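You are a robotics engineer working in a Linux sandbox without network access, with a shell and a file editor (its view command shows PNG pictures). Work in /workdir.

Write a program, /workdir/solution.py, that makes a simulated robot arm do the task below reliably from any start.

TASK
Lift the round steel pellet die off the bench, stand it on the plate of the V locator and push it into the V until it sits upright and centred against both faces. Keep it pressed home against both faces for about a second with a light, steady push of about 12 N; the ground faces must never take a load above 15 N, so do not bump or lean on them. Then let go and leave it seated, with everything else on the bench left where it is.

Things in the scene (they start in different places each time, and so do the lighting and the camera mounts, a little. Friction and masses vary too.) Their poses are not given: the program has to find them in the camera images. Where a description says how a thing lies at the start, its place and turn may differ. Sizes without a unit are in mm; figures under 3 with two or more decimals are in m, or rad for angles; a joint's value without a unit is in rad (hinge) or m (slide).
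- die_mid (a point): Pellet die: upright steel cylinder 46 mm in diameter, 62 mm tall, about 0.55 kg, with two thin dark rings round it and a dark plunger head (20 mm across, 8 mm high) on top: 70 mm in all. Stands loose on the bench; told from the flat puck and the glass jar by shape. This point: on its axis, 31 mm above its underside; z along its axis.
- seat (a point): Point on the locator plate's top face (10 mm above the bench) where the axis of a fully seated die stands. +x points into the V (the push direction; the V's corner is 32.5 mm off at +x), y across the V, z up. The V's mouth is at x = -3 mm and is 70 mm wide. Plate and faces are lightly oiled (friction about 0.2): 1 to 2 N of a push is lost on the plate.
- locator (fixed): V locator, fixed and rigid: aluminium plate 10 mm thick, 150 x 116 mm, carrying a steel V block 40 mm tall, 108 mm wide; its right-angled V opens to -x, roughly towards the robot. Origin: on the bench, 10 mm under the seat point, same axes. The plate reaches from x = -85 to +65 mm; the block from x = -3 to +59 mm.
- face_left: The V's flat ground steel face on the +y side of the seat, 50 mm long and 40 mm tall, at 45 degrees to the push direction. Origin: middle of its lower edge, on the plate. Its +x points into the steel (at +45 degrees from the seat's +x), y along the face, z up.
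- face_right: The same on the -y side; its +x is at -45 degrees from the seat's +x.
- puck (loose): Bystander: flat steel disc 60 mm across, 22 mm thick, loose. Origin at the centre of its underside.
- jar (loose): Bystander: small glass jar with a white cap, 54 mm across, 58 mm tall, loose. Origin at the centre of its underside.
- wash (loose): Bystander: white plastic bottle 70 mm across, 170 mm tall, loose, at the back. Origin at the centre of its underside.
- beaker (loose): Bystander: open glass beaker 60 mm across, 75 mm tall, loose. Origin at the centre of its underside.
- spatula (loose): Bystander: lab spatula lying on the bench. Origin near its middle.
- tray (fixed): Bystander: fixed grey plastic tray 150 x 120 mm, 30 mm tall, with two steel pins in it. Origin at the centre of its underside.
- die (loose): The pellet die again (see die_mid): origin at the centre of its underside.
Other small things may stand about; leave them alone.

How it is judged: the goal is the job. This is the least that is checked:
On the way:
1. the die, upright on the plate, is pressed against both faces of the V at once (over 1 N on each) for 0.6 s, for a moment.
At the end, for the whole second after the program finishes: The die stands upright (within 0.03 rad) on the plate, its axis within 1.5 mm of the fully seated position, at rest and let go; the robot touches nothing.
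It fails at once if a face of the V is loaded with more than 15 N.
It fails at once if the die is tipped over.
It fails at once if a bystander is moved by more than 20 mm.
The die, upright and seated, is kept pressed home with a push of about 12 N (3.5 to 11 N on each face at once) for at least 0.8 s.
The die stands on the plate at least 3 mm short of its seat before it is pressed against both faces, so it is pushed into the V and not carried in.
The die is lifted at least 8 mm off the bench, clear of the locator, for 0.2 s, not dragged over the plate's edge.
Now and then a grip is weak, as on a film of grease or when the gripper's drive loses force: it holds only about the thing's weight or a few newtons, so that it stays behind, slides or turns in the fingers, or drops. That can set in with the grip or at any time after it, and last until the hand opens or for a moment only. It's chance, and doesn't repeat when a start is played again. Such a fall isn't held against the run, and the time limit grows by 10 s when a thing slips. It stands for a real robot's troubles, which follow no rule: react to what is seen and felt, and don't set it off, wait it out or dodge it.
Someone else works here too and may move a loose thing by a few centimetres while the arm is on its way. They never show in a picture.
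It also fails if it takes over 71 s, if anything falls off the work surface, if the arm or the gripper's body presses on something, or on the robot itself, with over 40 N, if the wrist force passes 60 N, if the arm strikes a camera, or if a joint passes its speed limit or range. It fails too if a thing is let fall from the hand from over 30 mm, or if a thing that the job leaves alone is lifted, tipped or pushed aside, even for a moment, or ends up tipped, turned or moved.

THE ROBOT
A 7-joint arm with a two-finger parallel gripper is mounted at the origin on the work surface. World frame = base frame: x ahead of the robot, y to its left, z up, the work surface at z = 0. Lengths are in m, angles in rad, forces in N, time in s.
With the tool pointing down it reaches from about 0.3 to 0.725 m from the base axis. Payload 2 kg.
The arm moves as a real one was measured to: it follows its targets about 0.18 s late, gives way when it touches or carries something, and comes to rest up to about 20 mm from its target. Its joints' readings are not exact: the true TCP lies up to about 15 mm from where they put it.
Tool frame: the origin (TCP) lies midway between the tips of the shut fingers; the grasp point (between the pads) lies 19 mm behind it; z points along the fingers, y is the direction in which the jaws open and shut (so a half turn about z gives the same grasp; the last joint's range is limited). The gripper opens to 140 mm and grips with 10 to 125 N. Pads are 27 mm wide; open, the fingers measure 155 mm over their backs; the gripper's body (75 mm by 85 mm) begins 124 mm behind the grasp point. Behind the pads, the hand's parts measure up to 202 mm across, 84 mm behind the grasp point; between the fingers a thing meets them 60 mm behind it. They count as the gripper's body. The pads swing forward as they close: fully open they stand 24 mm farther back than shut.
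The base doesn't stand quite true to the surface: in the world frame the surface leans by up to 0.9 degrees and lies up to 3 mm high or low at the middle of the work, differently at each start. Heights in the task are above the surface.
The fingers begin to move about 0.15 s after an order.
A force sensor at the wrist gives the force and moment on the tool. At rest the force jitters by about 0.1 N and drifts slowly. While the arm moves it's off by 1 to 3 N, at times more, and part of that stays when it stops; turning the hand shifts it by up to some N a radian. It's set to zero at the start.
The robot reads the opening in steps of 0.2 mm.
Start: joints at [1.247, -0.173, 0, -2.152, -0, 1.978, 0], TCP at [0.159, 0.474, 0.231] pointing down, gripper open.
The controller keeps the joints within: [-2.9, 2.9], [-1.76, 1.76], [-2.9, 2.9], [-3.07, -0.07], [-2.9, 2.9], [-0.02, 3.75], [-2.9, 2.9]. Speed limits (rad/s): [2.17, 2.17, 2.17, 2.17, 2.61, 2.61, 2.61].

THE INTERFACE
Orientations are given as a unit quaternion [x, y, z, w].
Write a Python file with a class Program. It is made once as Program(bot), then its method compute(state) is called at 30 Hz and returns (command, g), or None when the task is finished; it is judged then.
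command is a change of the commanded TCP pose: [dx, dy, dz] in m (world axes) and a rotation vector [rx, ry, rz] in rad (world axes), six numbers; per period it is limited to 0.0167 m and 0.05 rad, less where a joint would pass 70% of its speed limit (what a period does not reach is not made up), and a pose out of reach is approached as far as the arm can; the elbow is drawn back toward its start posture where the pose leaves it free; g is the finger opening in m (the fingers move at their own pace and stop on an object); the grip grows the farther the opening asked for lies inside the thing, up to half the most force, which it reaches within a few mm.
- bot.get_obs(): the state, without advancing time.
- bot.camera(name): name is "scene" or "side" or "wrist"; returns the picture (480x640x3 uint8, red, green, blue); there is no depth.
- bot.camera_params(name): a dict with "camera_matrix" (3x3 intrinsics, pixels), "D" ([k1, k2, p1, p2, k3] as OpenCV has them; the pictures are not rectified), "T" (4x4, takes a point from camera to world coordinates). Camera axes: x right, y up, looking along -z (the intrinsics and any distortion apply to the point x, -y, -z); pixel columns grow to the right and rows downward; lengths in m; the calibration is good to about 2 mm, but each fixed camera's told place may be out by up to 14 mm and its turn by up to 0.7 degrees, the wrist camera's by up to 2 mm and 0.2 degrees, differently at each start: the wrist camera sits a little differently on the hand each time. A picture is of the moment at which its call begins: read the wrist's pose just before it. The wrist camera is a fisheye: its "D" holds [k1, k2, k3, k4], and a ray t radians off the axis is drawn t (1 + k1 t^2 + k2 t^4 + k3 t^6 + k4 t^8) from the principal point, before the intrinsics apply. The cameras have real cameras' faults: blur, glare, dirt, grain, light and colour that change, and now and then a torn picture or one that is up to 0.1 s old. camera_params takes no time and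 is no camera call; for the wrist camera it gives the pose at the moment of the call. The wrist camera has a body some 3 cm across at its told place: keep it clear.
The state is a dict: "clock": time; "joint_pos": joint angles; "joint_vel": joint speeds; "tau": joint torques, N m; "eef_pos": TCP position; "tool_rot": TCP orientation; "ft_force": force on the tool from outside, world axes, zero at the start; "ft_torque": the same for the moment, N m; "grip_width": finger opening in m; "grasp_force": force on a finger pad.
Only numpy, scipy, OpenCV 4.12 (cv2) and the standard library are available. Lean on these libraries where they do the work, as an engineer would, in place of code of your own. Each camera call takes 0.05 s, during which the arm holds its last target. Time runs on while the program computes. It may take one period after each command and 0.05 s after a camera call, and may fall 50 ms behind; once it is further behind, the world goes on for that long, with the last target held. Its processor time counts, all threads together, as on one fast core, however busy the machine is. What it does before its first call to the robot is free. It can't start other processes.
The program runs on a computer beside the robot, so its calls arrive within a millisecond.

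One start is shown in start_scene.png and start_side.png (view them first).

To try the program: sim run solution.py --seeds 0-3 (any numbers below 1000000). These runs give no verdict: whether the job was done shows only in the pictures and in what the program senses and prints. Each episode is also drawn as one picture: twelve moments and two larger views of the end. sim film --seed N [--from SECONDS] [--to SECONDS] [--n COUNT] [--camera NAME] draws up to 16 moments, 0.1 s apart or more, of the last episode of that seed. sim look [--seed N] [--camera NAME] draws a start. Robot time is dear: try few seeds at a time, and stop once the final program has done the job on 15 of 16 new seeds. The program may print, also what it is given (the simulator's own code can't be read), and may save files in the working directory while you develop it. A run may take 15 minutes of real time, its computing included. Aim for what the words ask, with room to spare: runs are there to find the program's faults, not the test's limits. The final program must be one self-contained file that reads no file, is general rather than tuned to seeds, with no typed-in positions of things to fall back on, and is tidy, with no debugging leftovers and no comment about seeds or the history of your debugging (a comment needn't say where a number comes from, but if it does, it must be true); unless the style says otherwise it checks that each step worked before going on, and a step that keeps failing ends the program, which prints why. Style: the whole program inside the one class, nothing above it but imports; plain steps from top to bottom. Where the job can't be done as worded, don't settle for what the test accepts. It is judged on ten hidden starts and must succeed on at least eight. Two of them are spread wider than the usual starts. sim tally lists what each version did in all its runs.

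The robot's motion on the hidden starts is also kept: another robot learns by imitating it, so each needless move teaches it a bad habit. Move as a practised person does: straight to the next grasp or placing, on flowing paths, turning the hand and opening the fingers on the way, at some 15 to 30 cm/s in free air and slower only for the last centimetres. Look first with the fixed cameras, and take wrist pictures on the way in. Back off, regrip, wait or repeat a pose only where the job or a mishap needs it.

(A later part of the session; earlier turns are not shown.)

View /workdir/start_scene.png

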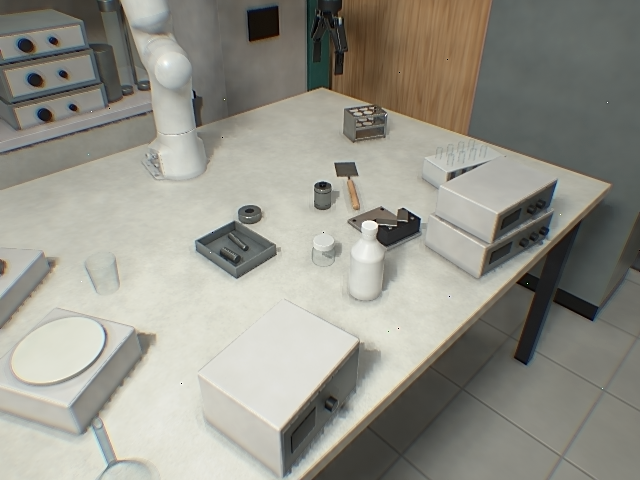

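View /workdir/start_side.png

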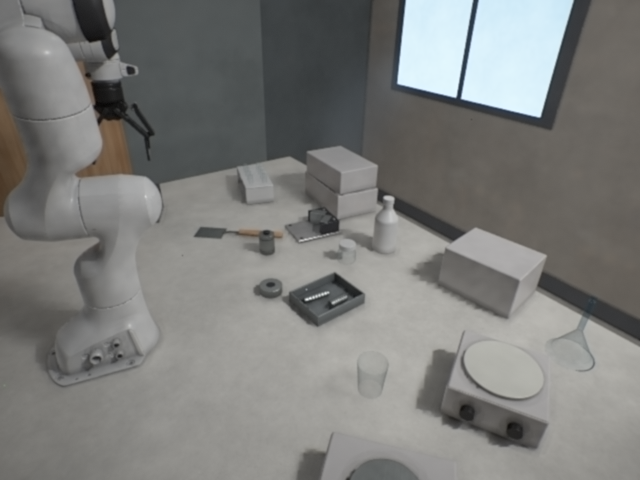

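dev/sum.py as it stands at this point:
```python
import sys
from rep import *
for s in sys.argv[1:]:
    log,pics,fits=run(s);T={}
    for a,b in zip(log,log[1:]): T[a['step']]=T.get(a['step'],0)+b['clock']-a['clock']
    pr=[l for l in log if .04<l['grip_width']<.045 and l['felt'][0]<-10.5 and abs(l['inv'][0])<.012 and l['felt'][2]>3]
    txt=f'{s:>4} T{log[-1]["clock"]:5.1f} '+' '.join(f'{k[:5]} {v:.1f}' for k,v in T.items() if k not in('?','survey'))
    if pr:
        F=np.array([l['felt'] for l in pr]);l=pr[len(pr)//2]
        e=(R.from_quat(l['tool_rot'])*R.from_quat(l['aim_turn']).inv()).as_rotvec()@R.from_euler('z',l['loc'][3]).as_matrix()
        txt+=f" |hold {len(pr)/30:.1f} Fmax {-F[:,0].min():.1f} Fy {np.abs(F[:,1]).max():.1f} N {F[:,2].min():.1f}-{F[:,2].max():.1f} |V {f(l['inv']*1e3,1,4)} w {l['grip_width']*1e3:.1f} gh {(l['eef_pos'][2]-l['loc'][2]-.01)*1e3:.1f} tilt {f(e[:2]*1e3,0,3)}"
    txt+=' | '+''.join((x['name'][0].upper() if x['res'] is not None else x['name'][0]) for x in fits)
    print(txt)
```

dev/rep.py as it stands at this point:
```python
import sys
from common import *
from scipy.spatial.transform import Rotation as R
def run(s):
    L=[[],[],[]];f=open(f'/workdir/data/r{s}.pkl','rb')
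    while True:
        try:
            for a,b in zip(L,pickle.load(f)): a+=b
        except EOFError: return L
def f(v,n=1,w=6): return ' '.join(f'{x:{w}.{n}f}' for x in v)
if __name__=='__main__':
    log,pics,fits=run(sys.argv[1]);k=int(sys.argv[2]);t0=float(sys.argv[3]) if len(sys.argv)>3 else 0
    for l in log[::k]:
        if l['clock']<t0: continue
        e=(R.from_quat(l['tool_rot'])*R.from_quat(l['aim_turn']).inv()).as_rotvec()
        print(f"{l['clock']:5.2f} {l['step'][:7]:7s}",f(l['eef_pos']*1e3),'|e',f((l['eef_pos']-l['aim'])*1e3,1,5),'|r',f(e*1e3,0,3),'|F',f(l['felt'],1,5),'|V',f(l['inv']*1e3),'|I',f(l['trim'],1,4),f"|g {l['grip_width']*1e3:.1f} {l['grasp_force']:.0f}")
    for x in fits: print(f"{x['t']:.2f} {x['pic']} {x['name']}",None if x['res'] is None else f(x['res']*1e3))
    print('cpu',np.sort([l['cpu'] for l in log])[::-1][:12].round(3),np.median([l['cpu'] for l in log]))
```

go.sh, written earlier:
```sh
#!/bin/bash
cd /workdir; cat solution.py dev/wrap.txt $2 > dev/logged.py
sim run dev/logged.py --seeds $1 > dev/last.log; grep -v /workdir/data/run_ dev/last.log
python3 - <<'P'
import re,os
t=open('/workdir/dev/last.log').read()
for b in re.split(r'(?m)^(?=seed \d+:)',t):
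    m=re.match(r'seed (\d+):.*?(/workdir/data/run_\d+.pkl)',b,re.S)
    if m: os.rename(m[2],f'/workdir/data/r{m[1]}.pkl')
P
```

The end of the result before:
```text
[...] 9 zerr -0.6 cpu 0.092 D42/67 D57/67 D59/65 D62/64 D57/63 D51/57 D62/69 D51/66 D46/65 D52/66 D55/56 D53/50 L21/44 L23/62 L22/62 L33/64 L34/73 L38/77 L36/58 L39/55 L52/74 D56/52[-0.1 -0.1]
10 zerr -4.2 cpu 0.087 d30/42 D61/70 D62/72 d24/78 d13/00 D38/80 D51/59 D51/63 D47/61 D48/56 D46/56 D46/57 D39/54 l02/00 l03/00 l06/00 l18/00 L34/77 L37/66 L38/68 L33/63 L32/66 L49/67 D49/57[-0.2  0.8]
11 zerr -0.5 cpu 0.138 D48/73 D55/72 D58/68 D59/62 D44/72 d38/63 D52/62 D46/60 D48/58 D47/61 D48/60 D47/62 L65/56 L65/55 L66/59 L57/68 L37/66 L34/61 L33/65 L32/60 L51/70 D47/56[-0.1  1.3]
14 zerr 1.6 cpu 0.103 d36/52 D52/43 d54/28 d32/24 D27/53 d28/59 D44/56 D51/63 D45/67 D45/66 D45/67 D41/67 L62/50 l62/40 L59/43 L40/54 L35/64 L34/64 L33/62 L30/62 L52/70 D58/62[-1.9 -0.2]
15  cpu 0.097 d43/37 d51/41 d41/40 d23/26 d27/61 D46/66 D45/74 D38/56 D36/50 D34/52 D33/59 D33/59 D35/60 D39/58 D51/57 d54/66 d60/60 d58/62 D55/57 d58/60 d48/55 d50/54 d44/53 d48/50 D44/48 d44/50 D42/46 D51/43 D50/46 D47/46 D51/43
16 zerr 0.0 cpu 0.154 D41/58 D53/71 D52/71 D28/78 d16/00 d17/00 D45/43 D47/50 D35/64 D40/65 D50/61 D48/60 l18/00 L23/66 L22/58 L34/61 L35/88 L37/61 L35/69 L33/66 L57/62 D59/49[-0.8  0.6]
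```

```bash
cd /workdir/dev; sed -i 's/(0.0457 if state/(G if state/; s/step, after, dur = CASE/step, after, dur, G = CASE/' inject.txt
inj(){ (cat inject.txt; echo "CASE=$2") > case.txt; ./go.sh $1 dev/case.txt; python3 sum.py $1; }
inj 15 "('carry',0.15,9,0.0457)"; inj 17 "('carry',1.3,9,0.0457)"; inj 18 "('press',1.3,9,0.0448)"
```

```text
seed 15: ran (18.57 s, 0.12 s of it while the program computed)
  peaks (forces smoothed over 0.04 s; joint_speed as a share of its limit): {'wrist_N': 12.42, 'joint_speed': 0.29}
  printed:
    inject ('carry', 0.15, 9, 0.0457) 5.55
    Try 1: the die slipped out of the fingers
    seat [-0.8  0.5]
    Done: the die is seated.
seed 15 drawn, picture: /workdir/pics/film_42_15.png
1 run
  15 T 17.2 grasp 6.9 carry 2.8 let_g 0.6 find_ 0.2 set_d 0.8 slide 1.7 press 2.9 rise 0.9 |hold 1.5 Fmax 12.4 Fy 0.5 N 7.0-8.1 |V  3.5  2.6 12.0 w 41.2 gh 51.0 tilt  -2   9 | DDDddddDDdDDDDlDDDDDDDllllLLLLLD
seed 17: ran (19.27 s, 0.15 s of it while the program computed)
  peaks (forces smoothed over 0.04 s; joint_speed as a share of its limit): {'wrist_N': 12.4, 'joint_speed': 0.26}
  printed:
    inject ('carry', 1.3, 9, 0.0457) 5.87
    Try 1: the die slipped out of the fingers
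    seat [-0.6  0.1]
    Done: the die is seated.
seed 17 drawn, picture: /workdir/pics/film_43_17.png
1 run
  17 T 17.9 grasp 6.9 carry 3.4 let_g 0.6 find_ 0.2 set_d 1.2 slide 1.3 press 2.9 rise 0.9 |hold 1.4 Fmax 12.0 Fy 0.5 N 7.5-8.4 |V -0.4  1.9  9.5 w 41.5 gh 47.6 tilt   4   7 | DDDDdDDDDDDDLLLLLLDDDDDDDDLLLLLD
seed 18: ran (19.34 s, 0.19 s of it while the program computed)
  peaks (forces smoothed over 0.04 s; joint_speed as a share of its limit): {'wrist_N': 13.62, 'joint_speed': 0.25}; upsets: ['die was moved 35 mm at 2.6 s']
  printed:
    inject ('press', 1.3, 9, 0.0448) 10.36
    Try 1: the fingers slid on the die
    Try 2: the fingers did not get down round the die
    seat [-1.9  0.5]
    Done: the die is seated.
seed 18 drawn, picture: /workdir/pics/film_44_18.png
1 run
  18 T 18.0 grasp 6.6 carry 1.7 set_d 1.1 slide 1.9 press 4.5 let_g 0.5 find_ 0.2 rise 0.9 |hold 2.0 Fmax 13.1 Fy 1.0 N 6.7-9.3 |V -0.2  0.0 10.4 w 41.3 gh 49.7 tilt   1   8 | DDDddDDDDDDDLLLLLLDDDDDDLD
```

```bash
cd /workdir/dev; python3 rep.py 18 2 10.2 2>&1| head -75 | cut -c1-200; sim film --seed 17 --from 5.8 --to 7.3 --n 16 --camera side; python3 rep.py 15 1 2>&1 | grep -E "^[0-9.]+ [0-9]+ (die|loc)"
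```

```text
10.26 press    545.8  173.2   72.3 |e   0.1  -0.0   0.0 |r  -1   7  -1 |F -11.2   0.1   7.9 |V   -0.9    0.1   11.1 |I  8.3 -1.0  1.1 -1.5  1.5  0.3 |g 41.2 65
10.32 press    545.9  173.2   72.3 |e   0.1  -0.0   0.0 |r  -1   7  -1 |F -11.4   0.2   8.0 |V   -0.9    0.1   11.1 |I  8.3 -1.1  1.1 -1.5  1.5  0.3 |g 41.2 65
10.39 press    545.9  173.2   72.3 |e   0.0  -0.0   0.0 |r  -1   7  -1 |F -11.6   0.2   8.0 |V   -0.9    0.1   11.1 |I  8.4 -1.1  1.1 -1.5  1.5  0.3 |g 41.2 65
10.46 press    545.9  173.2   72.4 |e   0.0  -0.0   0.0 |r  -1   7  -1 |F -11.5   0.0   7.9 |V   -0.9    0.1   11.1 |I  8.4 -1.1  1.1 -1.5  1.5  0.3 |g 41.2 65
10.53 press    545.9  173.1   72.3 |e   0.0  -0.1  -0.1 |r  -1   7  -1 |F  -9.9   0.7   6.7 |V   -0.8    0.0   11.0 |I  8.6 -1.1  1.1 -1.5  1.5  0.3 |g 43.4 32
10.59 let_go   546.5  173.1   72.2 |e   0.1   0.0  -0.0 |r  -1   6  -0 |F -12.6   0.1   9.1 |V   -0.3    0.2   11.0 |I  2.1 -2.6  0.4 -0.2  0.5  0.1 |g 44.8 12
10.66 let_go   546.1  173.0   72.1 |e  -0.3  -0.0  -0.1 |r  -1   7  -0 |F -11.0   0.3   8.1 |V   -0.7   -0.0   10.9 |I  1.8 -2.6  0.3 -0.1  0.4  0.1 |g 45.0 12
10.72 let_go   545.3  173.2   71.7 |e  -1.1   0.2  -0.5 |r  -2  10   0 |F  -2.5   1.1   5.1 |V   -1.6   -0.2   10.5 |I  1.5 -2.7  0.3 -0.1  0.2  0.1 |g 47.2 0
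10.79 find_di  545.4  172.2   71.2 |e  -1.0  -0.9  -1.0 |r  -2  11  -2 |F  -0.3   0.2   4.3 |V   -1.1   -1.2   10.0 |I  1.2 -2.8  0.2 -0.1  0.0  0.1 |g 63.1 0
10.91 grasp    546.2  169.1   71.0 |e  -0.1  -3.9  -6.6 |r  -2  11  -7 |F   0.6  -0.1   4.9 |V    0.7   -3.7    9.7 |I  0.6 -2.6  0.2 -0.1 -0.3  0.2 |g 68.0 0
10.97 grasp    546.6  168.0   71.0 |e   0.2  -5.1 -12.2 |r  -2  11  -9 |F   0.6  -0.0   4.2 |V    1.4   -4.7    9.8 |I  0.2 -2.4  0.2 -0.2 -0.5  0.2 |g 68.0 0
11.04 grasp    547.0  167.6   71.7 |e   0.7  -5.4 -18.9 |r  -2  10  -9 |F   0.7  -0.4   3.7 |V    2.0   -4.9   10.4 |I -0.2 -2.2  0.3 -0.2 -0.7  0.2 |g 68.0 0
11.11 grasp    548.0  167.8   73.8 |e   1.6  -5.2 -23.9 |r  -2   6  -8 |F   0.8  -0.1   3.7 |V    2.9   -4.3   12.5 |I -0.5 -2.0  0.6 -0.3 -0.8  0.2 |g 68.0 0
11.18 grasp    549.4  168.2   77.7 |e   3.0  -4.8 -26.4 |r  -2  -0  -5 |F   0.6  -0.1   3.9 |V    4.4   -3.3   16.4 |I -0.7 -1.8  1.0 -0.3 -0.8  0.2 |g 68.0 0
11.24 grasp    550.0  168.4   83.4 |e   3.6  -4.6 -26.4 |r  -2  -5  -2 |F   0.3   0.4   4.0 |V    5.2   -2.9   22.1 |I -0.9 -1.6  1.7 -0.4 -0.7  0.2 |g 68.0 0
11.31 grasp    550.0  168.5   90.6 |e   3.6  -4.6 -24.2 |r  -4  -7   1 |F   0.4   0.3   4.5 |V    5.3   -2.9   29.4 |I -0.9 -1.4  2.4 -0.4 -0.6  0.2 |g 68.0 0
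11.38 grasp    549.7  168.6   98.7 |e   3.3  -4.5 -20.5 |r  -5  -9   3 |F   0.0  -0.6   4.8 |V    5.1   -2.9   37.4 |I -0.9 -1.2  3.0 -0.5 -0.5  0.2 |g 68.0 0
11.44 grasp    549.3  168.7  106.9 |e   2.9  -4.3 -16.0 |r  -5 -11   5 |F  -0.2  -0.1   5.3 |V    4.7   -2.9   45.6 |I -0.8 -0.9  3.4 -0.5 -0.3  0.2 |g 68.0 0
11.51 grasp    548.8  169.0  114.5 |e   2.5  -4.1 -11.3 |r  -5 -11   6 |F   0.1   0.2   5.3 |V    4.2   -2.8   53.2 |I -0.6 -0.7  3.7 -0.5 -0.2  0.1 |g 68.0 0
11.57 grasp    548.3  169.3  121.0 |e   1.9  -3.8  -7.1 |r  -5 -12   7 |F   0.3   0.8   5.7 |V    3.7   -2.7   59.7 |I -0.4 -0.5  3.8 -0.6  0.0  0.1 |g 68.0 0
11.64 grasp    547.8  169.5  126.2 |e   1.5  -3.6  -3.4 |r  -5 -12   7 |F   0.1   0.7   5.6 |V    3.1   -2.6   64.9 |I -0.0 -0.2  3.8 -0.6  0.2  0.1 |g 68.0 0
11.71 grasp    547.4  169.7  130.0 |e   1.1  -3.4  -0.2 |r  -5 -11   8 |F   0.1   0.3   5.5 |V    2.7   -2.6   68.7 |I  0.3 -0.0  3.7 -0.6  0.4  0.1 |g 68.0 0
11.78 find_di  547.1  169.8  132.5 |e   0.7  -3.2   2.3 |r  -5 -11   8 |F   0.3   0.5   4.9 |V    2.3   -2.6   71.2 |I  0.7  0.2  3.5 -0.6  0.6  0.1 |g 68.0 0
11.89 grasp    546.8  170.0  134.0 |e   0.8  -2.8  11.2 |r  -5  -9   8 |F   0.0   0.2   4.7 |V    1.8   -2.6   72.7 |I  1.2  0.5  3.1 -0.6  0.8  0.0 |g 68.0 0
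11.96 grasp    546.5  170.0  133.8 |e   0.7  -2.8  13.7 |r  -5  -8   9 |F   0.3   0.4   4.8 |V    1.6   -2.6   72.6 |I  1.5  0.7  2.9 -0.6  0.9  0.0 |g 68.0 0
12.03 grasp    546.1  169.9  132.3 |e   0.4  -2.8  14.2 |r  -6  -7   9 |F   0.3   0.2   5.4 |V    1.2   -2.9   71.1 |I  1.8  0.8  2.5 -0.6  1.0 -0.0 |g 68.0 0
12.14 grasp    545.4  169.7  126.1 |e  -0.3  -3.0  16.1 |r  -7  -3   9 |F   0.4   0.1   4.7 |V    0.4   -3.5   64.8 |I  2.1  1.0  1.7 -0.5  1.0 -0.1 |g 68.0 0
12.21 grasp    545.2  169.6  122.1 |e  -0.5  -3.0  16.8 |r  -8  -1   9 |F   0.3   0.1   4.3 |V    0.2   -3.7   60.8 |I  2.1  1.1  1.3 -0.5  1.0 -0.1 |g 68.0 0
12.28 grasp    545.6  169.7  117.5 |e  -0.1  -2.9  16.8 |r  -8  -1   9 |F   0.3  -0.4   4.8 |V    0.5   -3.5   56.2 |I  2.2  1.2  1.0 -0.4  1.0 -0.1 |g 68.0 0
12.39 grasp    545.9  169.9  107.7 |e   0.4  -2.7  15.2 |r  -8  -1   9 |F  -0.1  -0.1   4.1 |V    0.8   -3.2   46.4 |I  2.1  1.2  0.6 -0.3  1.0 -0.1 |g 68.0 0
12.46 grasp    545.9  169.9  102.4 |e   0.3  -2.8  14.6 |r  -9   1   9 |F  -0.6   0.5   4.8 |V    0.6   -3.3   41.1 |I  2.1  1.3  0.4 -0.2  1.0 -0.2 |g 68.0 0
12.53 grasp    546.2  170.0   97.1 |e   0.7  -2.6  13.5 |r  -8   0   9 |F  -0.0   0.0   4.4 |V    0.9   -3.1   35.9 |I  2.0  1.3  0.3 -0.2  0.9 -0.2 |g 68.0 0
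12.64 grasp    546.2  170.0   87.6 |e   1.5  -2.9   9.2 |r  -8  -0   8 |F   0.1  -0.1   4.0 |V    1.0   -3.0   26.4 |I  1.9  1.3  0.2 -0.0  0.9 -0.2 |g 68.0 0
12.71 grasp    546.0  170.0   83.1 |e   1.4  -3.0   6.5 |r  -8   0   7 |F   0.1   0.1   3.9 |V    0.7   -3.1   21.8 |I  1.8  1.3  0.2  0.0  0.9 -0.2 |g 68.0 0
12.78 grasp    545.8  170.4   79.1 |e   1.5  -2.7   3.9 |r  -8   0   3 |F   0.2  -0.3   3.9 |V    0.5   -2.8   17.9 |I  1.7  1.3  0.3  0.1  0.8 -0.2 |g 68.0 0
12.89 grasp    545.0  171.5   73.7 |e   1.0  -1.9   0.2 |r  -8   0  -1 |F   0.9  -0.4   4.1 |V   -0.7   -2.0   12.4 |I  1.5  1.2  0.6  0.3  0.8 -0.2 |g 68.0 0
12.96 grasp    544.5  172.1   72.0 |e   0.6  -1.4  -1.0 |r  -8   1  -2 |F   0.2   0.0   5.5 |V   -1.4   -1.6   10.7 |I  1.4  1.1  0.8  0.4  0.8 -0.2 |g 68.0 0
13.03 grasp    544.2  172.7   71.0 |e   0.4  -0.9  -1.5 |r  -7   0  -2 |F   0.3  -0.2   6.0 |V   -1.8   -1.2    9.8 |I  1.4  1.0  1.0  0.5  0.9 -0.2 |g 68.0 0
13.09 grasp    544.0  173.2   70.6 |e   0.3  -0.4  -1.6 |r  -7  -0  -2 |F   0.3   0.0   6.1 |V   -2.2   -0.7    9.3 |I  1.3  0.8  1.2  0.6  0.9 -0.2 |g 68.0 0
13.16 grasp    543.9  173.7   70.5 |e   0.2   0.0  -1.5 |r  -7  -1  -1 |F   0.2  -0.1   5.9 |V   -2.5   -0.2    9.2 |I  1.3  0.7  1.4  0.8  0.9 -0.1 |g 58.1 0
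13.22 grasp    544.1  174.1   70.8 |e   0.4   0.3  -1.0 |r  -6  -2  -1 |F  -1.1  -1.9  12.1 |V   -2.4    0.2    9.5 |I  1.3  0.5  1.6  0.9  0.9 -0.1 |g 42.6 45
13.29 slide    544.1  174.1   71.1 |e  -0.6   0.8  -0.5 |r  -6  -2  -1 |F  -0.3  -0.4   9.3 |V   -1.8    0.3    9.6 |I  1.3  0.3  1.9  1.0  1.0 -0.1 |g 41.3 66
13.36 slide    544.1  174.2   71.1 |e  -1.6   1.2  -0.3 |r  -6  -2  -1 |F  -0.3  -0.6   8.8 |V   -1.8    0.4    9.6 |I  1.3  0.2  2.2  1.1  1.0 -0.1 |g 41.3 65
13.43 slide    544.2  174.1   71.1 |e  -2.5   1.5  -0.1 |r  -6  -2  -1 |F  -0.6  -0.5   7.7 |V   -1.7    0.3    9.7 |I  1.3 -0.0  2.2  1.2  1.0 -0.1 |g 41.3 65
13.49 slide    544.3  173.9   71.1 |e  -3.4   1.7  -0.1 |r  -6  -2  -1 |F  -1.1   0.4   6.9 |V   -1.5    0.2    9.7 |I  1.4 -0.2  2.2  1.4  1.1 -0.1 |g 41.3 65
13.56 slide    544.5  173.7   71.2 |e  -4.1   1.8  -0.0 |r  -5  -2  -3 |F  -2.1  -0.1   8.1 |V   -1.2    0.1    9.7 |I  1.6 -0.3  2.2  1.5  1.2 -0.0 |g 41.3 65
13.62 slide    544.6  173.5   71.2 |e  -5.0   2.0  -0.0 |r  -4  -2  -5 |F  -2.3  -0.2   8.1 |V   -1.1   -0.0    9.7 |I  1.9 -0.4  2.2  1.6  1.3 -0.0 |g 41.3 65
13.69 slide    544.7  173.4   71.2 |e  -6.0   2.2   0.0 |r  -2  -1  -7 |F  -2.8   0.1   8.1 |V   -1.1   -0.0    9.7 |I  2.3 -0.5  2.2  1.6  1.4  0.0 |g 41.3 65
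13.76 slide    544.7  173.3   71.2 |e  -7.0   2.5   0.0 |r  -1   1  -7 |F  -3.2  -0.1   8.1 |V   -1.2   -0.1    9.7 |I  2.7 -0.6  2.2  1.7  1.6  0.1 |g 41.3 65
13.82 press    544.7  173.3   71.2 |e  -5.8   2.0   0.0 |r   1   3  -8 |F  -3.4   0.0   8.2 |V   -1.3   -0.1    9.8 |I  3.0 -0.6  2.2  1.7  1.7  0.1 |g 41.3 65
13.89 press    544.8  173.2   71.2 |e  -3.5   1.2   0.0 |r   2   6  -8 |F  -3.9   0.0   8.5 |V   -1.4   -0.1    9.8 |I  3.0 -0.6  2.2  1.7  1.7  0.1 |g 41.3 65
13.96 press    544.8  173.2   71.2 |e  -2.1   0.7   0.0 |r   3   8  -8 |F  -4.0  -0.0   8.7 |V   -1.5   -0.1    9.8 |I  3.0 -0.6  2.2  1.7  1.7  0.1 |g 41.3 65
14.03 press    544.8  173.2   71.2 |e  -1.3   0.4   0.0 |r   3   9  -8 |F  -3.8  -0.2   8.6 |V   -1.5   -0.1    9.8 |I  3.0 -0.6  2.2  1.7  1.7  0.1 |g 41.3 65
14.09 press    544.8  173.2   71.2 |e  -0.8   0.3   0.0 |r   3   9  -8 |F  -3.9  -0.4   8.7 |V   -1.5   -0.1    9.8 |I  3.1 -0.7  2.2  1.7  1.7  0.1 |g 41.3 65
14.16 press    544.8  173.2   71.2 |e  -0.5   0.2   0.0 |r   3   9  -8 |F  -3.7  -0.4   8.6 |V   -1.5   -0.1    9.8 |I  3.3 -0.8  2.3  1.7  1.7  0.1 |g 41.3 65
14.22 press    544.8  173.2   71.2 |e  -0.3   0.1   0.0 |r   3   9  -8 |F  -3.7  -0.4   8.5 |V   -1.5   -0.1    9.8 |I  3.6 -0.9  2.3  1.7  1.7  0.1 |g 41.3 65
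14.29 press    544.8  173.2   71.3 |e  -0.1   0.0   0.0 |r   3   9  -8 |F  -3.9  -0.3   8.1 |V   -1.4   -0.1    9.8 |I  4.0 -1.0  2.3  1.7  1.7  0.1 |g 41.3 65
14.36 press    544.9  173.2   71.3 |e  -0.0   0.0   0.0 |r   3   9  -8 |F  -4.3  -0.1   7.7 |V   -1.4   -0.1    9.8 |I  4.4 -1.2  2.3  1.7  1.7  0.1 |g 41.3 65
14.43 press    545.0  173.1   71.4 |e   0.0  -0.0   0.1 |r   3   9  -8 |F  -4.9   0.0   7.2 |V   -1.3   -0.1    9.9 |I  4.9 -1.3  2.3  1.7  1.7  0.1 |g 41.3 65
14.49 press    545.1  173.1   71.4 |e   0.1  -0.0   0.1 |r   3   8  -8 |F  -5.3   0.3   6.7 |V   -1.1   -0.1   10.0 |I  5.4 -1.5  2.3  1.7  1.7  0.1 |g 41.3 65
14.56 press    545.2  173.0   71.5 |e   0.1  -0.1   0.1 |r   3   8  -9 |F  -6.1   0.4   6.3 |V   -1.0   -0.1   10.0 |I  5.9 -1.7  2.2  1.7  1.7  0.1 |g 41.3 65
14.62 press    545.3  173.0   71.6 |e   0.2  -0.1   0.1 |r   3   8  -9 |F  -7.3   0.4   6.6 |V   -0.9   -0.1   10.1 |I  6.4 -1.9  2.2  1.7  1.7  0.1 |g 41.3 65
14.69 press    545.5  173.0   71.6 |e   0.2  -0.1   0.1 |r   3   8  -9 |F  -8.2   0.4   6.4 |V   -0.7   -0.0   10.2 |I  6.7 -2.0  2.2  1.7  1.7  0.1 |g 41.3 65
14.76 press    545.6  172.9   71.7 |e   0.2  -0.1   0.1 |r   4   8  -9 |F  -9.1   0.1   6.4 |V   -0.6   -0.0   10.3 |I  7.1 -2.1  2.2  1.7  1.7  0.1 |g 41.3 65
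14.82 press    545.7  172.9   71.8 |e   0.2  -0.1   0.1 |r   4   8  -9 |F  -9.8   0.3   6.5 |V   -0.5   -0.0   10.3 |I  7.4 -2.2  2.2  1.7  1.7  0.1 |g 41.3 65
14.89 press    545.7  172.9   71.8 |e   0.1  -0.0   0.1 |r   4   8  -9 |F -10.2   0.3   6.7 |V   -0.4   -0.0   10.3 |I  7.6 -2.3  2.2  1.7  1.7  0.1 |g 41.3 65
14.96 press    545.8  172.9   71.8 |e   0.1  -0.0   0.1 |r   4   7  -9 |F -10.6   0.1   6.7 |V   -0.3   -0.0   10.4 |I  7.9 -2.4  2.2  1.7  1.7  0.1 |g 41.3 65
15.03 press    545.9  172.9   71.8 |e   0.1  -0.0   0.1 |r   4   7  -9 |F -11.0   0.2   6.8 |V   -0.3    0.0   10.4 |I  8.0 -2.4  2.2  1.7  1.7  0.1 |g 41.3 65
15.09 press    545.9  172.9   71.8 |e   0.1  -0.0   0.0 |r   4   7  -9 |F -11.2   0.1   7.1 |V   -0.3    0.0   10.4 |I  8.1 -2.5  2.2  1.7  1.7  0.1 |g 41.3 65
15.16 press    545.9  172.8   71.9 |e   0.1  -0.0   0.0 |r   4   7  -9 |F -11.5   0.1   7.1 |V   -0.2    0.0   10.4 |I  8.1 -2.5  2.2  1.7  1.7  0.1 |g 41.3 65
15.22 press    545.9  172.8   71.9 |e   0.1  -0.0   0.0 |r   4   7  -9 |F -11.7   0.0   7.0 |V   -0.2    0.0   10.4 |I  8.2 -2.5  2.2  1.7  1.7  0.1 |g 41.3 65
15.29 press    545.9  172.8   71.9 |e   0.0  -0.0   0.0 |r   4   7  -9 |F -11.8   0.1   7.0 |V   -0.2    0.0   10.4 |I  8.2 -2.5  2.2  1.7  1.7  0.1 |g 41.3 65
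15.36 press    546.0  172.8   71.9 |e   0.0  -0.0   0.0 |r   4   7  -9 |F -11.8   0.1   7.0 |V   -0.2    0.0   10.4 |I  8.2 -2.5  2.2  1.7  1.7  0.1 |g 41.3 65
15.43 press    546.0  172.8   71.9 |e   0.0  -0.0   0.0 |r   4   7  -9 |F -11.8   0.1   7.0 |V   -0.2    0.0   10.4 |I  8.2 -2.5  2.2  1.7  1.7  0.1 |g 41.3 65
15.49 press    546.0  172.8   71.9 |e   0.0  -0.0   0.0 |r   4   7  -9 |F -11.8  -0.1   7.0 |V   -0.2    0.0   10.4 |I  8.2 -2.5  2.2  1.7  1.7  0.1 |g 41.3 65
picture: /workdir/dev/pics/part_1_17.png
1.48 6 die  524.5   51.5   12.0    0.0
1.73 7 die  516.7   55.1   25.7    0.0
1.98 8 die  517.8   53.6   24.9    0.0
2.23 9 die None
2.48 10 die None
2.73 11 die None
2.98 12 die None
3.23 13 die  518.5   49.9   25.1    0.0
3.48 14 die  525.2   48.1    6.9    0.0
3.73 15 die None
3.98 16 die  523.9   48.3    9.7    0.0
4.23 17 die  524.4   48.3    8.4    0.0
4.48 18 die  528.7   47.3   -2.0    0.0
4.73 19 die  528.5   47.9   -1.5    0.0
5.88 20 locator None
6.50 21 die  524.3   44.7    9.0    0.0
6.75 22 die  524.1   45.0    9.5    0.0
7.00 23 die  524.0   46.2    9.6    0.0
7.25 24 die  523.4   47.4   10.3    0.0
7.50 25 die  527.9   46.7   -1.6    0.0
7.75 26 die  527.8   47.4   -0.9    0.0
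8.00 27 die  523.5   48.8    8.2    0.0
9.05 28 locator None
9.30 29 locator None
9.55 30 locator None
9.80 31 locator None
10.05 32 locator  672.1 -131.9    8.1 -386.5
10.30 33 locator  673.1 -131.2    7.3 -374.7
10.55 34 locator  673.1 -130.8    6.8 -376.8
10.80 35 locator  673.0 -130.6    6.7 -377.1
17.22 36 locator  673.1 -132.2    6.2 -381.9
17.22 36 die  672.5 -131.4   16.2    0.0
```

View /workdir/dev/pics/part_1_17.png

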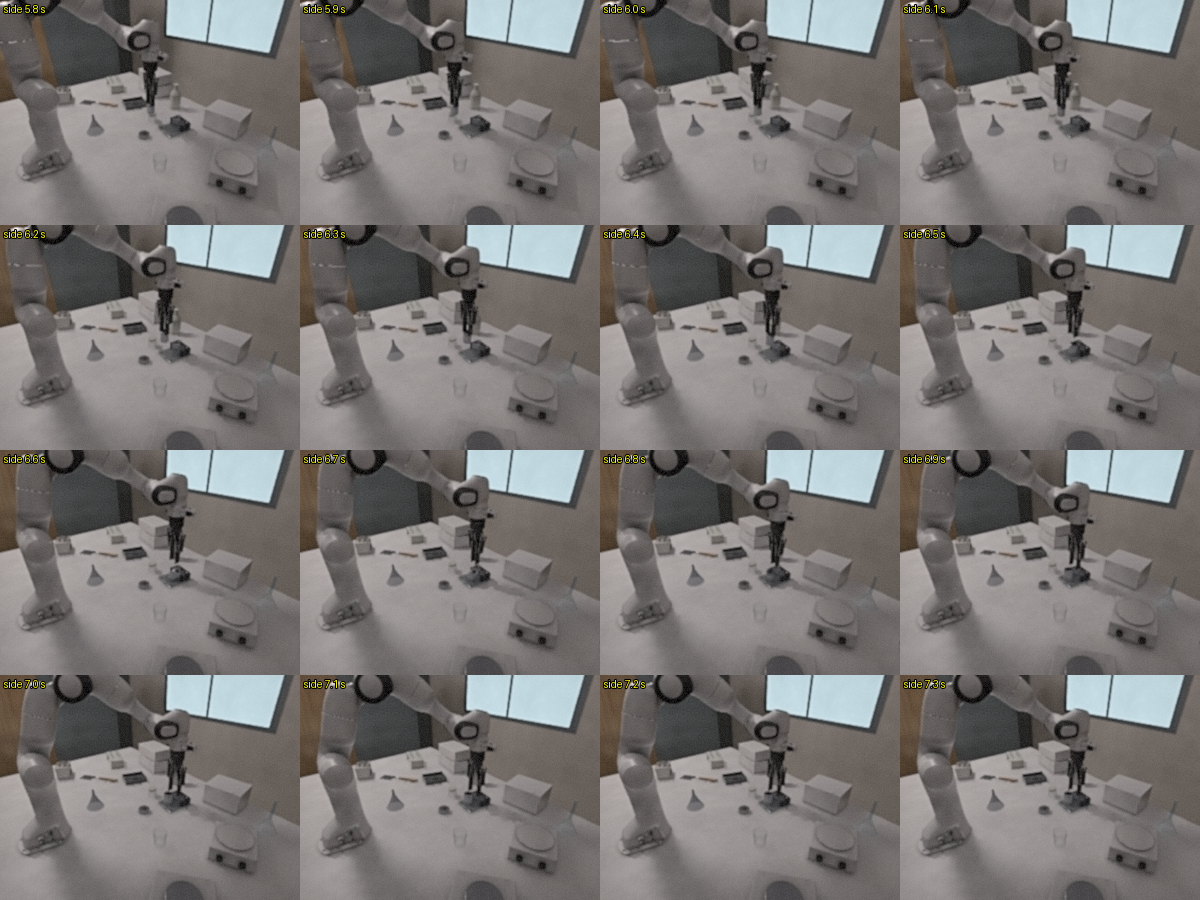

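```bash
cd /workdir/dev; cat > drift.py <<'P'
import sys
from rep import *
for s in sys.argv[1:]:
    log,pics,fits=run(s)
    i=max(i for i,l in enumerate(log) if l['step']=='press');H=R.from_euler('z',log[i]['loc'][3]).as_matrix()
    D=np.array([(l['eef_pos']-log[i]['eef_pos'])@H*1e3 for l in log[i:]]);D=D[:np.argmax(D[:,2]>18)]
    F=np.array([l['felt'] for l in log[i:i+len(D)]])
    print(s,'min',f(D.min(0)),'max',f(D.max(0)),'| Fx',f(F[:12,0],1,4),'| late |F|',f(np.abs(F[9:]-[0,0,5.4]).max(0)))
P
python3 drift.py 3 4 6 7 8 9 10 11 14 15 16 17 18; cat loc.py
```

```text
import sys,io,contextlib;sys.path.insert(0,'/workdir')
from dyn import *
import solution
from rep import f
def episode(seed,over={},verbose=0,slip=None):
    g=np.random.default_rng(seed)
    par={**PAR,'delay':g.uniform(.055,.085),'kx':g.uniform(340,420),'fr':PAR['fr']*g.uniform(.75,1.3,7)}
    a=Arm(Q0,par);W=type('W',(),{})();W.die=np.array([g.uniform(.43,.66),g.uniform(-.13,.13),0]);W.held=None
    L=np.array([g.uniform(.5,.66),g.choice([-1,1])*g.uniform(.2,.3),0,g.uniform(-.4,.4)]);H=solution.Program.heading(L[3])
    W.F=np.zeros(3);W.faces=np.zeros(2);W.N=0;W.an=np.zeros((20,3));W.w=.14;m=g.uniform(4.8,6);mu=g.uniform(.15,.27)
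    pts=[(.023*np.cos(t),.023*np.sin(t),0) for t in np.arange(8)*np.pi/4]
    nV=[np.array([-1,-1,0])/2**.5,np.array([-1,1,0])/2**.5]
    pts=np.array(pts+[(-.023*n[0],-.023*n[1],z) for n in nV for z in(0.001,.04)])
    nor=np.array([(0,0,1)]*8+[n for n in nV for z in(0,1)])@H.T;kk=np.array([2500.]*8+[8000.]*4);W.an=np.zeros((12,3))
    def env(p,r,v,h):
        if W.held is None: W.F=np.zeros(3);W.faces=np.zeros(2);return np.zeros(6)
        W.die=p+r@W.held[0];W.R=r@W.held[1];X=W.die+pts@(W.R@H).T;loc=(X-L[:3])@H
        on=(np.abs(loc[:,1])<.058)&(loc[:,0]>-.085)
        pen=np.r_[np.where(on[:8],.01,0)-X[:8,2],[(loc[8+i,0]+(1 if i<2 else -1)*loc[8+i,1]-.03253)/2**.5*(on[8+i] and W.die[2]<.04) for i in range(4)]]
        V=v[:3]+np.cross(v[3:],X-p);vn=(V*nor).sum(1);N=np.maximum(kk*pen-kk*.004*vn,0)*(pen>0)
        W.an-=(V-vn[:,None]*nor)*h*3000;n=np.linalg.norm(W.an,axis=1);W.an*=np.minimum(1,mu*N/(n+1e-9))[:,None]
        Fs=N[:,None]*nor+W.an;W.faces=np.array([N[8:10].sum(),N[10:].sum()]);W.N=N[:8].sum()
        W.F=Fs.sum(0)-[0,0,m];return np.r_[W.F,np.cross(X-p,Fs).sum(0)]
    a.env=env;bias=np.zeros(3);lerr=np.r_[g.normal(0,.0012,3),g.normal(0,.01)];derr=g.normal(0,.001,3)
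    class P(solution.Program):
        def look(s,n,shots=1):
            s.last_look=s.now;a.step(.05*shots);return solution.SimpleNamespace(eye=0,matrix=0,slope=np.zeros(1),edges=np.zeros(1))
        def hide_die(s,*x):pass
        def search_bench(s,v,n): return {'die':np.r_[W.die+np.r_[g.normal(0,.007,2),0],0],'locator':L+np.r_[g.normal(0,.007,2),0,.05],'bottle':np.array([.8,0,0,0])}[n],1
        def locate(s,v,n,gu,r,hs): return np.r_[W.die+derr+g.normal(0,.0004,3),0] if n=='die' else L+lerr+g.normal(0,.0004,4)
    for k,v in over.items(): setattr(P,k,v)
    p=P(None);cp,cr,_=kin(a.q);cr=R.from_matrix(cr);out=io.StringIO();T={};peak=0;held=0;best=0;gh=[];tilt=0;res={};minN=99;zmax=0
    while a.t<50:
        x,r,J=kin(a.q);sp=np.linalg.norm((J@a.v)[:3]);bias+=-bias*sp*.3+g.normal(0,1,3)*np.sqrt(sp*.3*2)*.8
        st=dict(clock=a.t,eef_pos=x,tool_rot=R.from_matrix(r).as_quat(),joint_pos=a.q.copy(),joint_vel=a.v.copy(),ft_force=W.F+bias+g.normal(0,.12+3*sp,3),grip_width=W.w,grasp_force=64. if W.held else 0.)
        with contextlib.redirect_stdout(out): c=p.compute(st)
        if c is None: break
        try: step=p.steps.gi_yieldfrom.__name__
        except: step='?'
        T[step]=T.get(step,0)+1/30
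        cp=cp+c[0][:3];cr=R.from_rotvec(c[0][3:])*cr;a.goto(cp,cr);a.step(1/30)
        gh.append(c[1]);go=gh[max(len(gh)-5,0)];W.w+=np.clip(go-W.w,-.007,.007)
        if W.w<.046:
            W.w=.0427
            if W.held is None:
                o=r.T@(W.die-x);res.setdefault('grasp',o*1e3);o[1]=0;W.held=(o,r.T)
        elif W.held is not None:
            W.held=None;res['end']=(W.die-L[:3])@H*1e3
        peak=max(peak,W.faces.max());ok=((W.faces>3.5)&(W.faces<11)).all();held=held+1/30 if ok else 0;best=max(best,held)
        if ok: tilt=max(tilt,np.arccos(min(W.R[2,2],1)));minN=min(minN,W.N)
        zmax=max(zmax,W.die[2])
        if verbose and len(gh)%verbose==0:
            e=(R.from_matrix(r)*p.aim_turn.inv()).as_rotvec()@H
            print(f'{a.t:5.2f} {step[:7]:7s}',f(x*1e3),'|e',f((x-p.aim)@H*1e3,1,5),'|r',f(e*1e3,0,3),'|F',f(W.F@H,1,5),'|V',f((W.die-L[:3])@H*1e3),'|I',f(p.trim,1,4),'|',f(W.faces,1,4),'%.1f'%W.N)
    return f"{seed} T{a.t:5.1f} "+' '.join(f'{k[:5]}{v:4.1f}' for k,v in T.items() if k not in('survey','?'))+f" |grasp {f(res.get('grasp',[]),1,4)} |end {f(res.get('end',[]),1,4)} |peak {peak:.1f} held {best:.1f} tilt {tilt:.3f} N {minN:.1f} zmax {zmax*1e3:.0f} "+'; '.join(l for l in out.getvalue().splitlines() if l[0] in 'TS')
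def job(a): return episode(*a)
if __name__=='__main__':
    if sys.argv[1].isdigit(): print(episode(int(sys.argv[1]),eval(sys.argv[3]) if len(sys.argv)>3 else {},int(sys.argv[2])))
    else:
        from multiprocessing import Pool
        with Pool(4) as p:
            for o in sys.argv[1:]:
                print(o)
                for r in p.map(job,[(s,eval(o)) for s in range(8)]): print(r)
Traceback (most recent call last):
  File "/workdir/dev/drift.py", line 5, in <module>
    i=max(i for i,l in enumerate(log) if l['step']=='press');H=R.from_euler('z',log[i]['loc'][3]).as_matrix()
ValueError: max() iterable argument is empty
```

```bash
cd /workdir/dev; python3 drift.py 14 15 16 17 18; for s in 6 7 8 9 10 11; do python3 drift.py $s 2>&1 | tail -1; done; python3 rep.py 16 1 12 2>&1 | head -40
```

```text
14 min   -0.4   -7.6   -0.9 max    4.9    0.1   15.4 | Fx -4.2 -3.6 -3.2 -2.9 -2.9 -2.9 -1.5  0.1  0.0 -0.2 -0.1 -0.2 | late |F|    0.3    0.8    1.3
15 min   -0.5   -0.0   -0.7 max    5.5    3.6   15.1 | Fx -4.1 -3.7 -3.5 -3.4 -3.1 -2.9 -1.2  0.5  0.4  0.1  0.1  0.1 | late |F|    0.3    0.2    1.3
16 min   -0.5   -0.4   -0.8 max    3.5    1.7   16.3 | Fx -4.6 -4.0 -3.5 -3.3 -3.0 -2.6 -1.0  0.2 -0.2 -0.0  0.1 -0.1 | late |F|    0.6    1.3    1.1
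17 min   -0.5   -0.0   -1.8 max    4.6    5.0   16.4 | Fx -4.4 -3.8 -3.3 -3.0 -3.1 -3.2 -1.7  0.4  0.5 -0.1 -0.5 -0.7 | late |F|    0.7    0.6    2.1
18 min   -1.8   -0.0   -0.8 max    1.0    3.7   17.6 | Fx -4.1 -3.7 -3.4 -3.1 -2.2 -1.3 -0.6 -0.0 -0.1  0.2  0.5  0.4 | late |F|    0.8    0.7    1.0
6 min   -0.3   -0.0   -1.1 max    6.6    3.1   14.8 | Fx -4.0 -3.7 -3.4 -3.2 -3.2 -3.5 -1.7  0.3 -0.0  0.0  0.2  0.3 | late |F|    0.8    0.6    2.5
7 min   -0.3   -4.8   -1.1 max    5.8    0.0   17.9 | Fx -4.4 -3.7 -3.2 -3.1 -3.2 -3.4 -2.5 -0.9 -0.3 -0.4 -0.0  0.1 | late |F|    0.6    0.4    1.0
8 min   -0.6   -2.3   -0.8 max    4.1    3.0   17.1 | Fx -4.1 -3.3 -2.9 -2.7 -2.7 -2.6 -1.7 -0.7 -0.3  0.0  0.0  0.1 | late |F|    0.5    0.7    1.5
9 min   -0.3   -6.0   -0.7 max    5.6    0.0   16.7 | Fx -4.1 -3.5 -3.1 -3.0 -3.2 -3.3 -1.8  0.2  0.5  0.3  0.3  0.4 | late |F|    0.4    0.6    1.4
10 min   -0.8   -0.0   -1.1 max    3.1    2.4   15.2 | Fx -4.6 -4.0 -3.5 -3.0 -2.6 -2.3 -1.1  0.4  0.8  0.6  0.4  0.4 | late |F|    0.6    0.4    1.4
11 min   -0.6   -1.4   -0.7 max    5.0    2.1   16.0 | Fx -4.4 -3.9 -3.3 -3.0 -2.8 -2.6 -1.7 -0.7 -0.4 -0.2 -0.1 -0.2 | late |F|    0.5    0.7    1.5
12.00 press    651.2  163.7   71.5 |e  -0.1   0.0  -0.1 |r   3   8  -3 |F  -8.4  -0.4   8.1 |V    1.6    1.0   10.5 |I 10.9 -0.1  2.8 -0.0  3.0  0.3 |g 41.3 64
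12.03 press    651.1  163.8   71.5 |e  -0.2   0.0  -0.1 |r   3   8  -3 |F  -8.0  -0.4   8.2 |V    1.6    1.0   10.5 |I 10.8 -0.1  2.8 -0.0  3.0  0.3 |g 41.3 64
12.07 press    651.1  163.8   71.4 |e  -0.2   0.0  -0.1 |r   3   8  -3 |F  -7.4  -0.4   8.2 |V    1.5    1.0   10.5 |I 10.6 -0.1  2.8 -0.0  3.0  0.3 |g 41.3 64
12.10 press    651.0  163.8   71.4 |e  -0.2   0.0  -0.1 |r   3   8  -3 |F  -6.9  -0.3   8.1 |V    1.4    1.0   10.5 |I 10.5 -0.0  2.8 -0.0  3.0  0.3 |g 41.3 64
12.13 press    650.9  163.8   71.4 |e  -0.2   0.0  -0.1 |r   3   9  -3 |F  -6.2  -0.4   8.0 |V    1.4    1.0   10.5 |I 10.3 -0.0  2.8 -0.0  3.0  0.3 |g 41.3 64
12.17 press    650.9  163.8   71.4 |e  -0.2   0.0  -0.1 |r   3   9  -3 |F  -5.6  -0.4   7.9 |V    1.3    1.0   10.4 |I 10.1  0.0  2.8 -0.0  3.0  0.3 |g 41.3 64
12.20 press    650.8  163.8   71.3 |e  -0.2   0.0  -0.1 |r   3   9  -3 |F  -5.1  -0.4   7.9 |V    1.2    1.0   10.4 |I  9.9  0.0  2.8 -0.0  3.0  0.3 |g 41.3 64
12.23 press    650.7  163.8   71.3 |e  -0.3   0.0  -0.1 |r   3   9  -3 |F  -4.6  -0.5   8.0 |V    1.1    1.0   10.3 |I  9.7  0.1  2.8 -0.0  3.0  0.3 |g 41.3 64
12.27 let_go   650.6  163.8   71.2 |e   0.0   0.0   0.0 |r   3  10  -3 |F  -4.0  -0.4   8.1 |V    0.9    1.0   10.3 |I  3.3 -1.0  2.4  0.7  1.5 -0.0 |g 41.3 64
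12.30 let_go   650.5  163.9   71.2 |e  -0.1   0.0  -0.0 |r   3  10  -3 |F  -3.5  -0.5   8.1 |V    0.9    1.0   10.3 |I  3.0 -1.0  2.3  0.7  1.4 -0.0 |g 41.3 64
12.33 let_go   650.5  163.9   71.2 |e  -0.1   0.0  -0.0 |r   3  10  -3 |F  -3.3  -0.5   8.1 |V    0.9    1.0   10.2 |I  2.7 -1.1  2.3  0.7  1.2 -0.0 |g 41.3 64
12.37 let_go   650.5  163.8   71.2 |e  -0.1  -0.0  -0.1 |r   3  10  -3 |F  -3.0  -0.4   7.9 |V    0.8    1.0   10.2 |I  2.4 -1.1  2.2  0.7  1.1 -0.0 |g 41.3 64
12.40 let_go   650.4  163.9   71.2 |e  -0.1   0.0  -0.1 |r   3  10  -3 |F  -2.6  -0.4   7.5 |V    0.8    1.0   10.2 |I  2.1 -1.1  2.2  0.7  0.9 -0.0 |g 41.3 64
12.43 let_go   650.4  163.8   71.1 |e  -0.2  -0.0  -0.1 |r   3  10  -3 |F  -1.0   0.0   5.1 |V    0.7    1.0   10.1 |I  1.8 -1.1  2.1  0.7  0.8 -0.0 |g 43.8 28
12.47 let_go   650.2  163.7   70.6 |e  -0.4  -0.1  -0.6 |r   3  11  -3 |F   0.2   0.4   4.3 |V    0.5    0.8    9.7 |I  1.6 -1.1  2.1  0.7  0.7 -0.0 |g 51.4 0
12.50 let_go   650.2  163.6   70.5 |e  -0.4  -0.2  -0.7 |r   3  11  -3 |F  -0.2   0.3   5.9 |V    0.5    0.7    9.6 |I  1.3 -1.2  2.1  0.7  0.5 -0.0 |g 59.5 0
12.53 rise     650.2  163.6   70.5 |e  -0.4  -0.3  -1.3 |r   3  11  -3 |F  -0.0   0.2   6.5 |V    0.6    0.7    9.6 |I  1.0 -1.2  2.0  0.7  0.4 -0.0 |g 66.6 0
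12.57 rise     650.2  163.5   70.5 |e  -0.3  -0.4  -2.4 |r   3  11  -3 |F   0.1   0.2   6.5 |V    0.6    0.6    9.6 |I  0.7 -1.2  2.0  0.7  0.2 -0.0 |g 67.8 0
12.60 rise     650.2  163.5   70.5 |e  -0.3  -0.4  -4.0 |r   3  11  -4 |F  -0.1   0.2   6.1 |V    0.6    0.6    9.6 |I  0.4 -1.2  2.0  0.6  0.1 -0.0 |g 68.0 0
12.63 rise     650.3  163.5   70.5 |e  -0.3  -0.4  -6.2 |r   3  11  -4 |F  -0.3   0.2   6.1 |V    0.6    0.6    9.6 |I  0.1 -1.2  2.0  0.6 -0.0 -0.0 |g 68.0 0
12.67 rise     650.3  163.5   70.7 |e  -0.3  -0.3  -8.9 |r   3  11  -3 |F  -0.2   0.3   6.0 |V    0.7    0.6    9.7 |I -0.2 -1.2  1.9  0.6 -0.2 -0.0 |g 68.0 0
12.70 rise     650.4  163.6   71.0 |e  -0.2  -0.3 -11.9 |r   3  10  -3 |F   0.1   0.4   5.6 |V    0.8    0.7   10.1 |I -0.4 -1.2  1.9  0.6 -0.3 -0.0 |g 68.0 0
12.73 rise     650.7  163.7   71.7 |e   0.1  -0.1 -15.1 |r   3   9  -3 |F   0.3   0.1   5.4 |V    1.1    0.9   10.8 |I -0.7 -1.2  1.9  0.6 -0.4 -0.0 |g 68.0 0
12.77 rise     651.0  163.9   72.7 |e   0.5   0.0 -17.8 |r   4   8  -3 |F   0.4  -0.4   5.3 |V    1.5    1.2   11.8 |I -0.9 -1.2  1.9  0.6 -0.5 -0.0 |g 68.0 0
12.80 rise     651.6  164.1   74.2 |e   1.0   0.2 -19.9 |r   4   6  -3 |F   0.2  -0.1   5.1 |V    2.1    1.5   13.3 |I -1.1 -1.2  1.9  0.6 -0.6 -0.0 |g 68.0 0
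12.83 rise     652.3  164.3   76.1 |e   1.7   0.5 -21.4 |r   5   3  -3 |F  -0.1   0.5   5.1 |V    2.9    1.9   15.2 |I -1.2 -1.2  2.0  0.6 -0.6 -0.0 |g 68.0 0
12.87 rise     653.1  164.6   78.5 |e   2.5   0.8 -22.3 |r   6  -0  -3 |F  -0.6   0.7   5.4 |V    3.8    2.3   17.5 |I -1.4 -1.2  2.0  0.6 -0.7 -0.0 |g 68.0 0
12.90 rise     653.8  164.8   81.2 |e   3.3   1.0 -22.7 |r   7  -3  -3 |F  -0.6   1.1   5.6 |V    4.7    2.7   20.2 |I -1.5 -1.2  2.2  0.5 -0.7 -0.0 |g 68.0 0
12.93 rise     654.3  165.0   84.3 |e   3.7   1.2 -22.5 |r   8  -6  -3 |F  -0.1   1.3   5.4 |V    5.2    3.0   23.3 |I -1.5 -1.2  2.3  0.5 -0.7 -0.0 |g 68.0 0
12.97 rise     654.3  165.1   87.6 |e   3.8   1.2 -21.9 |r   8  -8  -3 |F   0.3   1.1   5.5 |V    5.4    3.1   26.6 |I -1.6 -1.2  2.5  0.4 -0.6 -0.0 |g 68.0 0
13.00 rise     654.2  165.1   91.2 |e   3.6   1.2 -20.9 |r   9  -9  -3 |F   0.1   0.5   5.8 |V    5.2    3.1   30.2 |I -1.5 -1.1  2.7  0.4 -0.6 -0.0 |g 68.0 0
13.03 rise     653.8  165.0   94.9 |e   3.2   1.2 -19.6 |r   9 -10  -3 |F  -0.1  -0.1   6.0 |V    4.9    3.0   33.9 |I -1.5 -1.0  2.9  0.3 -0.5 -0.0 |g 68.0 0
13.07 rise     653.3  164.9   98.7 |e   2.7   1.1 -18.0 |r   9 -10  -3 |F  -0.4   0.0   6.2 |V    4.4    2.9   37.7 |I -1.3 -1.0  3.1  0.3 -0.4 -0.0 |g 68.0 0
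13.10 rise     652.7  164.9  102.6 |e   2.2   1.0 -16.2 |r  10 -10  -3 |F  -0.7   0.2   5.9 |V    3.9    2.7   41.6 |I -1.2 -0.9  3.3  0.2 -0.3 -0.0 |g 68.0 0
13.13 rise     652.2  164.8  106.4 |e   1.6   0.9 -14.2 |r  10 -10  -3 |F  -0.6  -0.0   5.8 |V    3.4    2.6   45.4 |I -1.0 -0.8  3.4  0.1 -0.2 -0.0 |g 68.0 0
13.17 rise     651.7  164.6  110.1 |e   1.1   0.8 -12.2 |r  10 -10  -3 |F  -0.4  -0.2   6.0 |V    2.9    2.4   49.1 |I -0.7 -0.7  3.5  0.1 -0.1 -0.0 |g 68.0 0
13.20 rise     651.2  164.5  113.6 |e   0.6   0.6 -10.2 |r   9 -10  -2 |F   0.3  -0.2   6.5 |V    2.4    2.2   52.6 |I -0.5 -0.6  3.6  0.0  0.0 -0.0 |g 68.0 0
13.23 rise     650.8  164.3  116.9 |e   0.2   0.4  -8.3 |r   9 -10  -2 |F   0.5   0.4   6.8 |V    2.0    1.9   55.9 |I -0.2 -0.5  3.6 -0.1  0.2 -0.0 |g 68.0 0
13.27 rise     650.4  164.1  119.9 |e  -0.1   0.2  -6.4 |r   9 -10  -2 |F   0.0   0.7   6.5 |V    1.7    1.6   58.9 |I  0.2 -0.3  3.7 -0.1  0.3 -0.0 |g 68.0 0
13.30 rise     650.1  163.9  122.6 |e  -0.5   0.0  -4.7 |r   8 -10  -1 |F  -0.2   0.3   6.0 |V    1.4    1.4   61.6 |I  0.5 -0.2  3.7 -0.2  0.5 -0.0 |g 68.0 0
```

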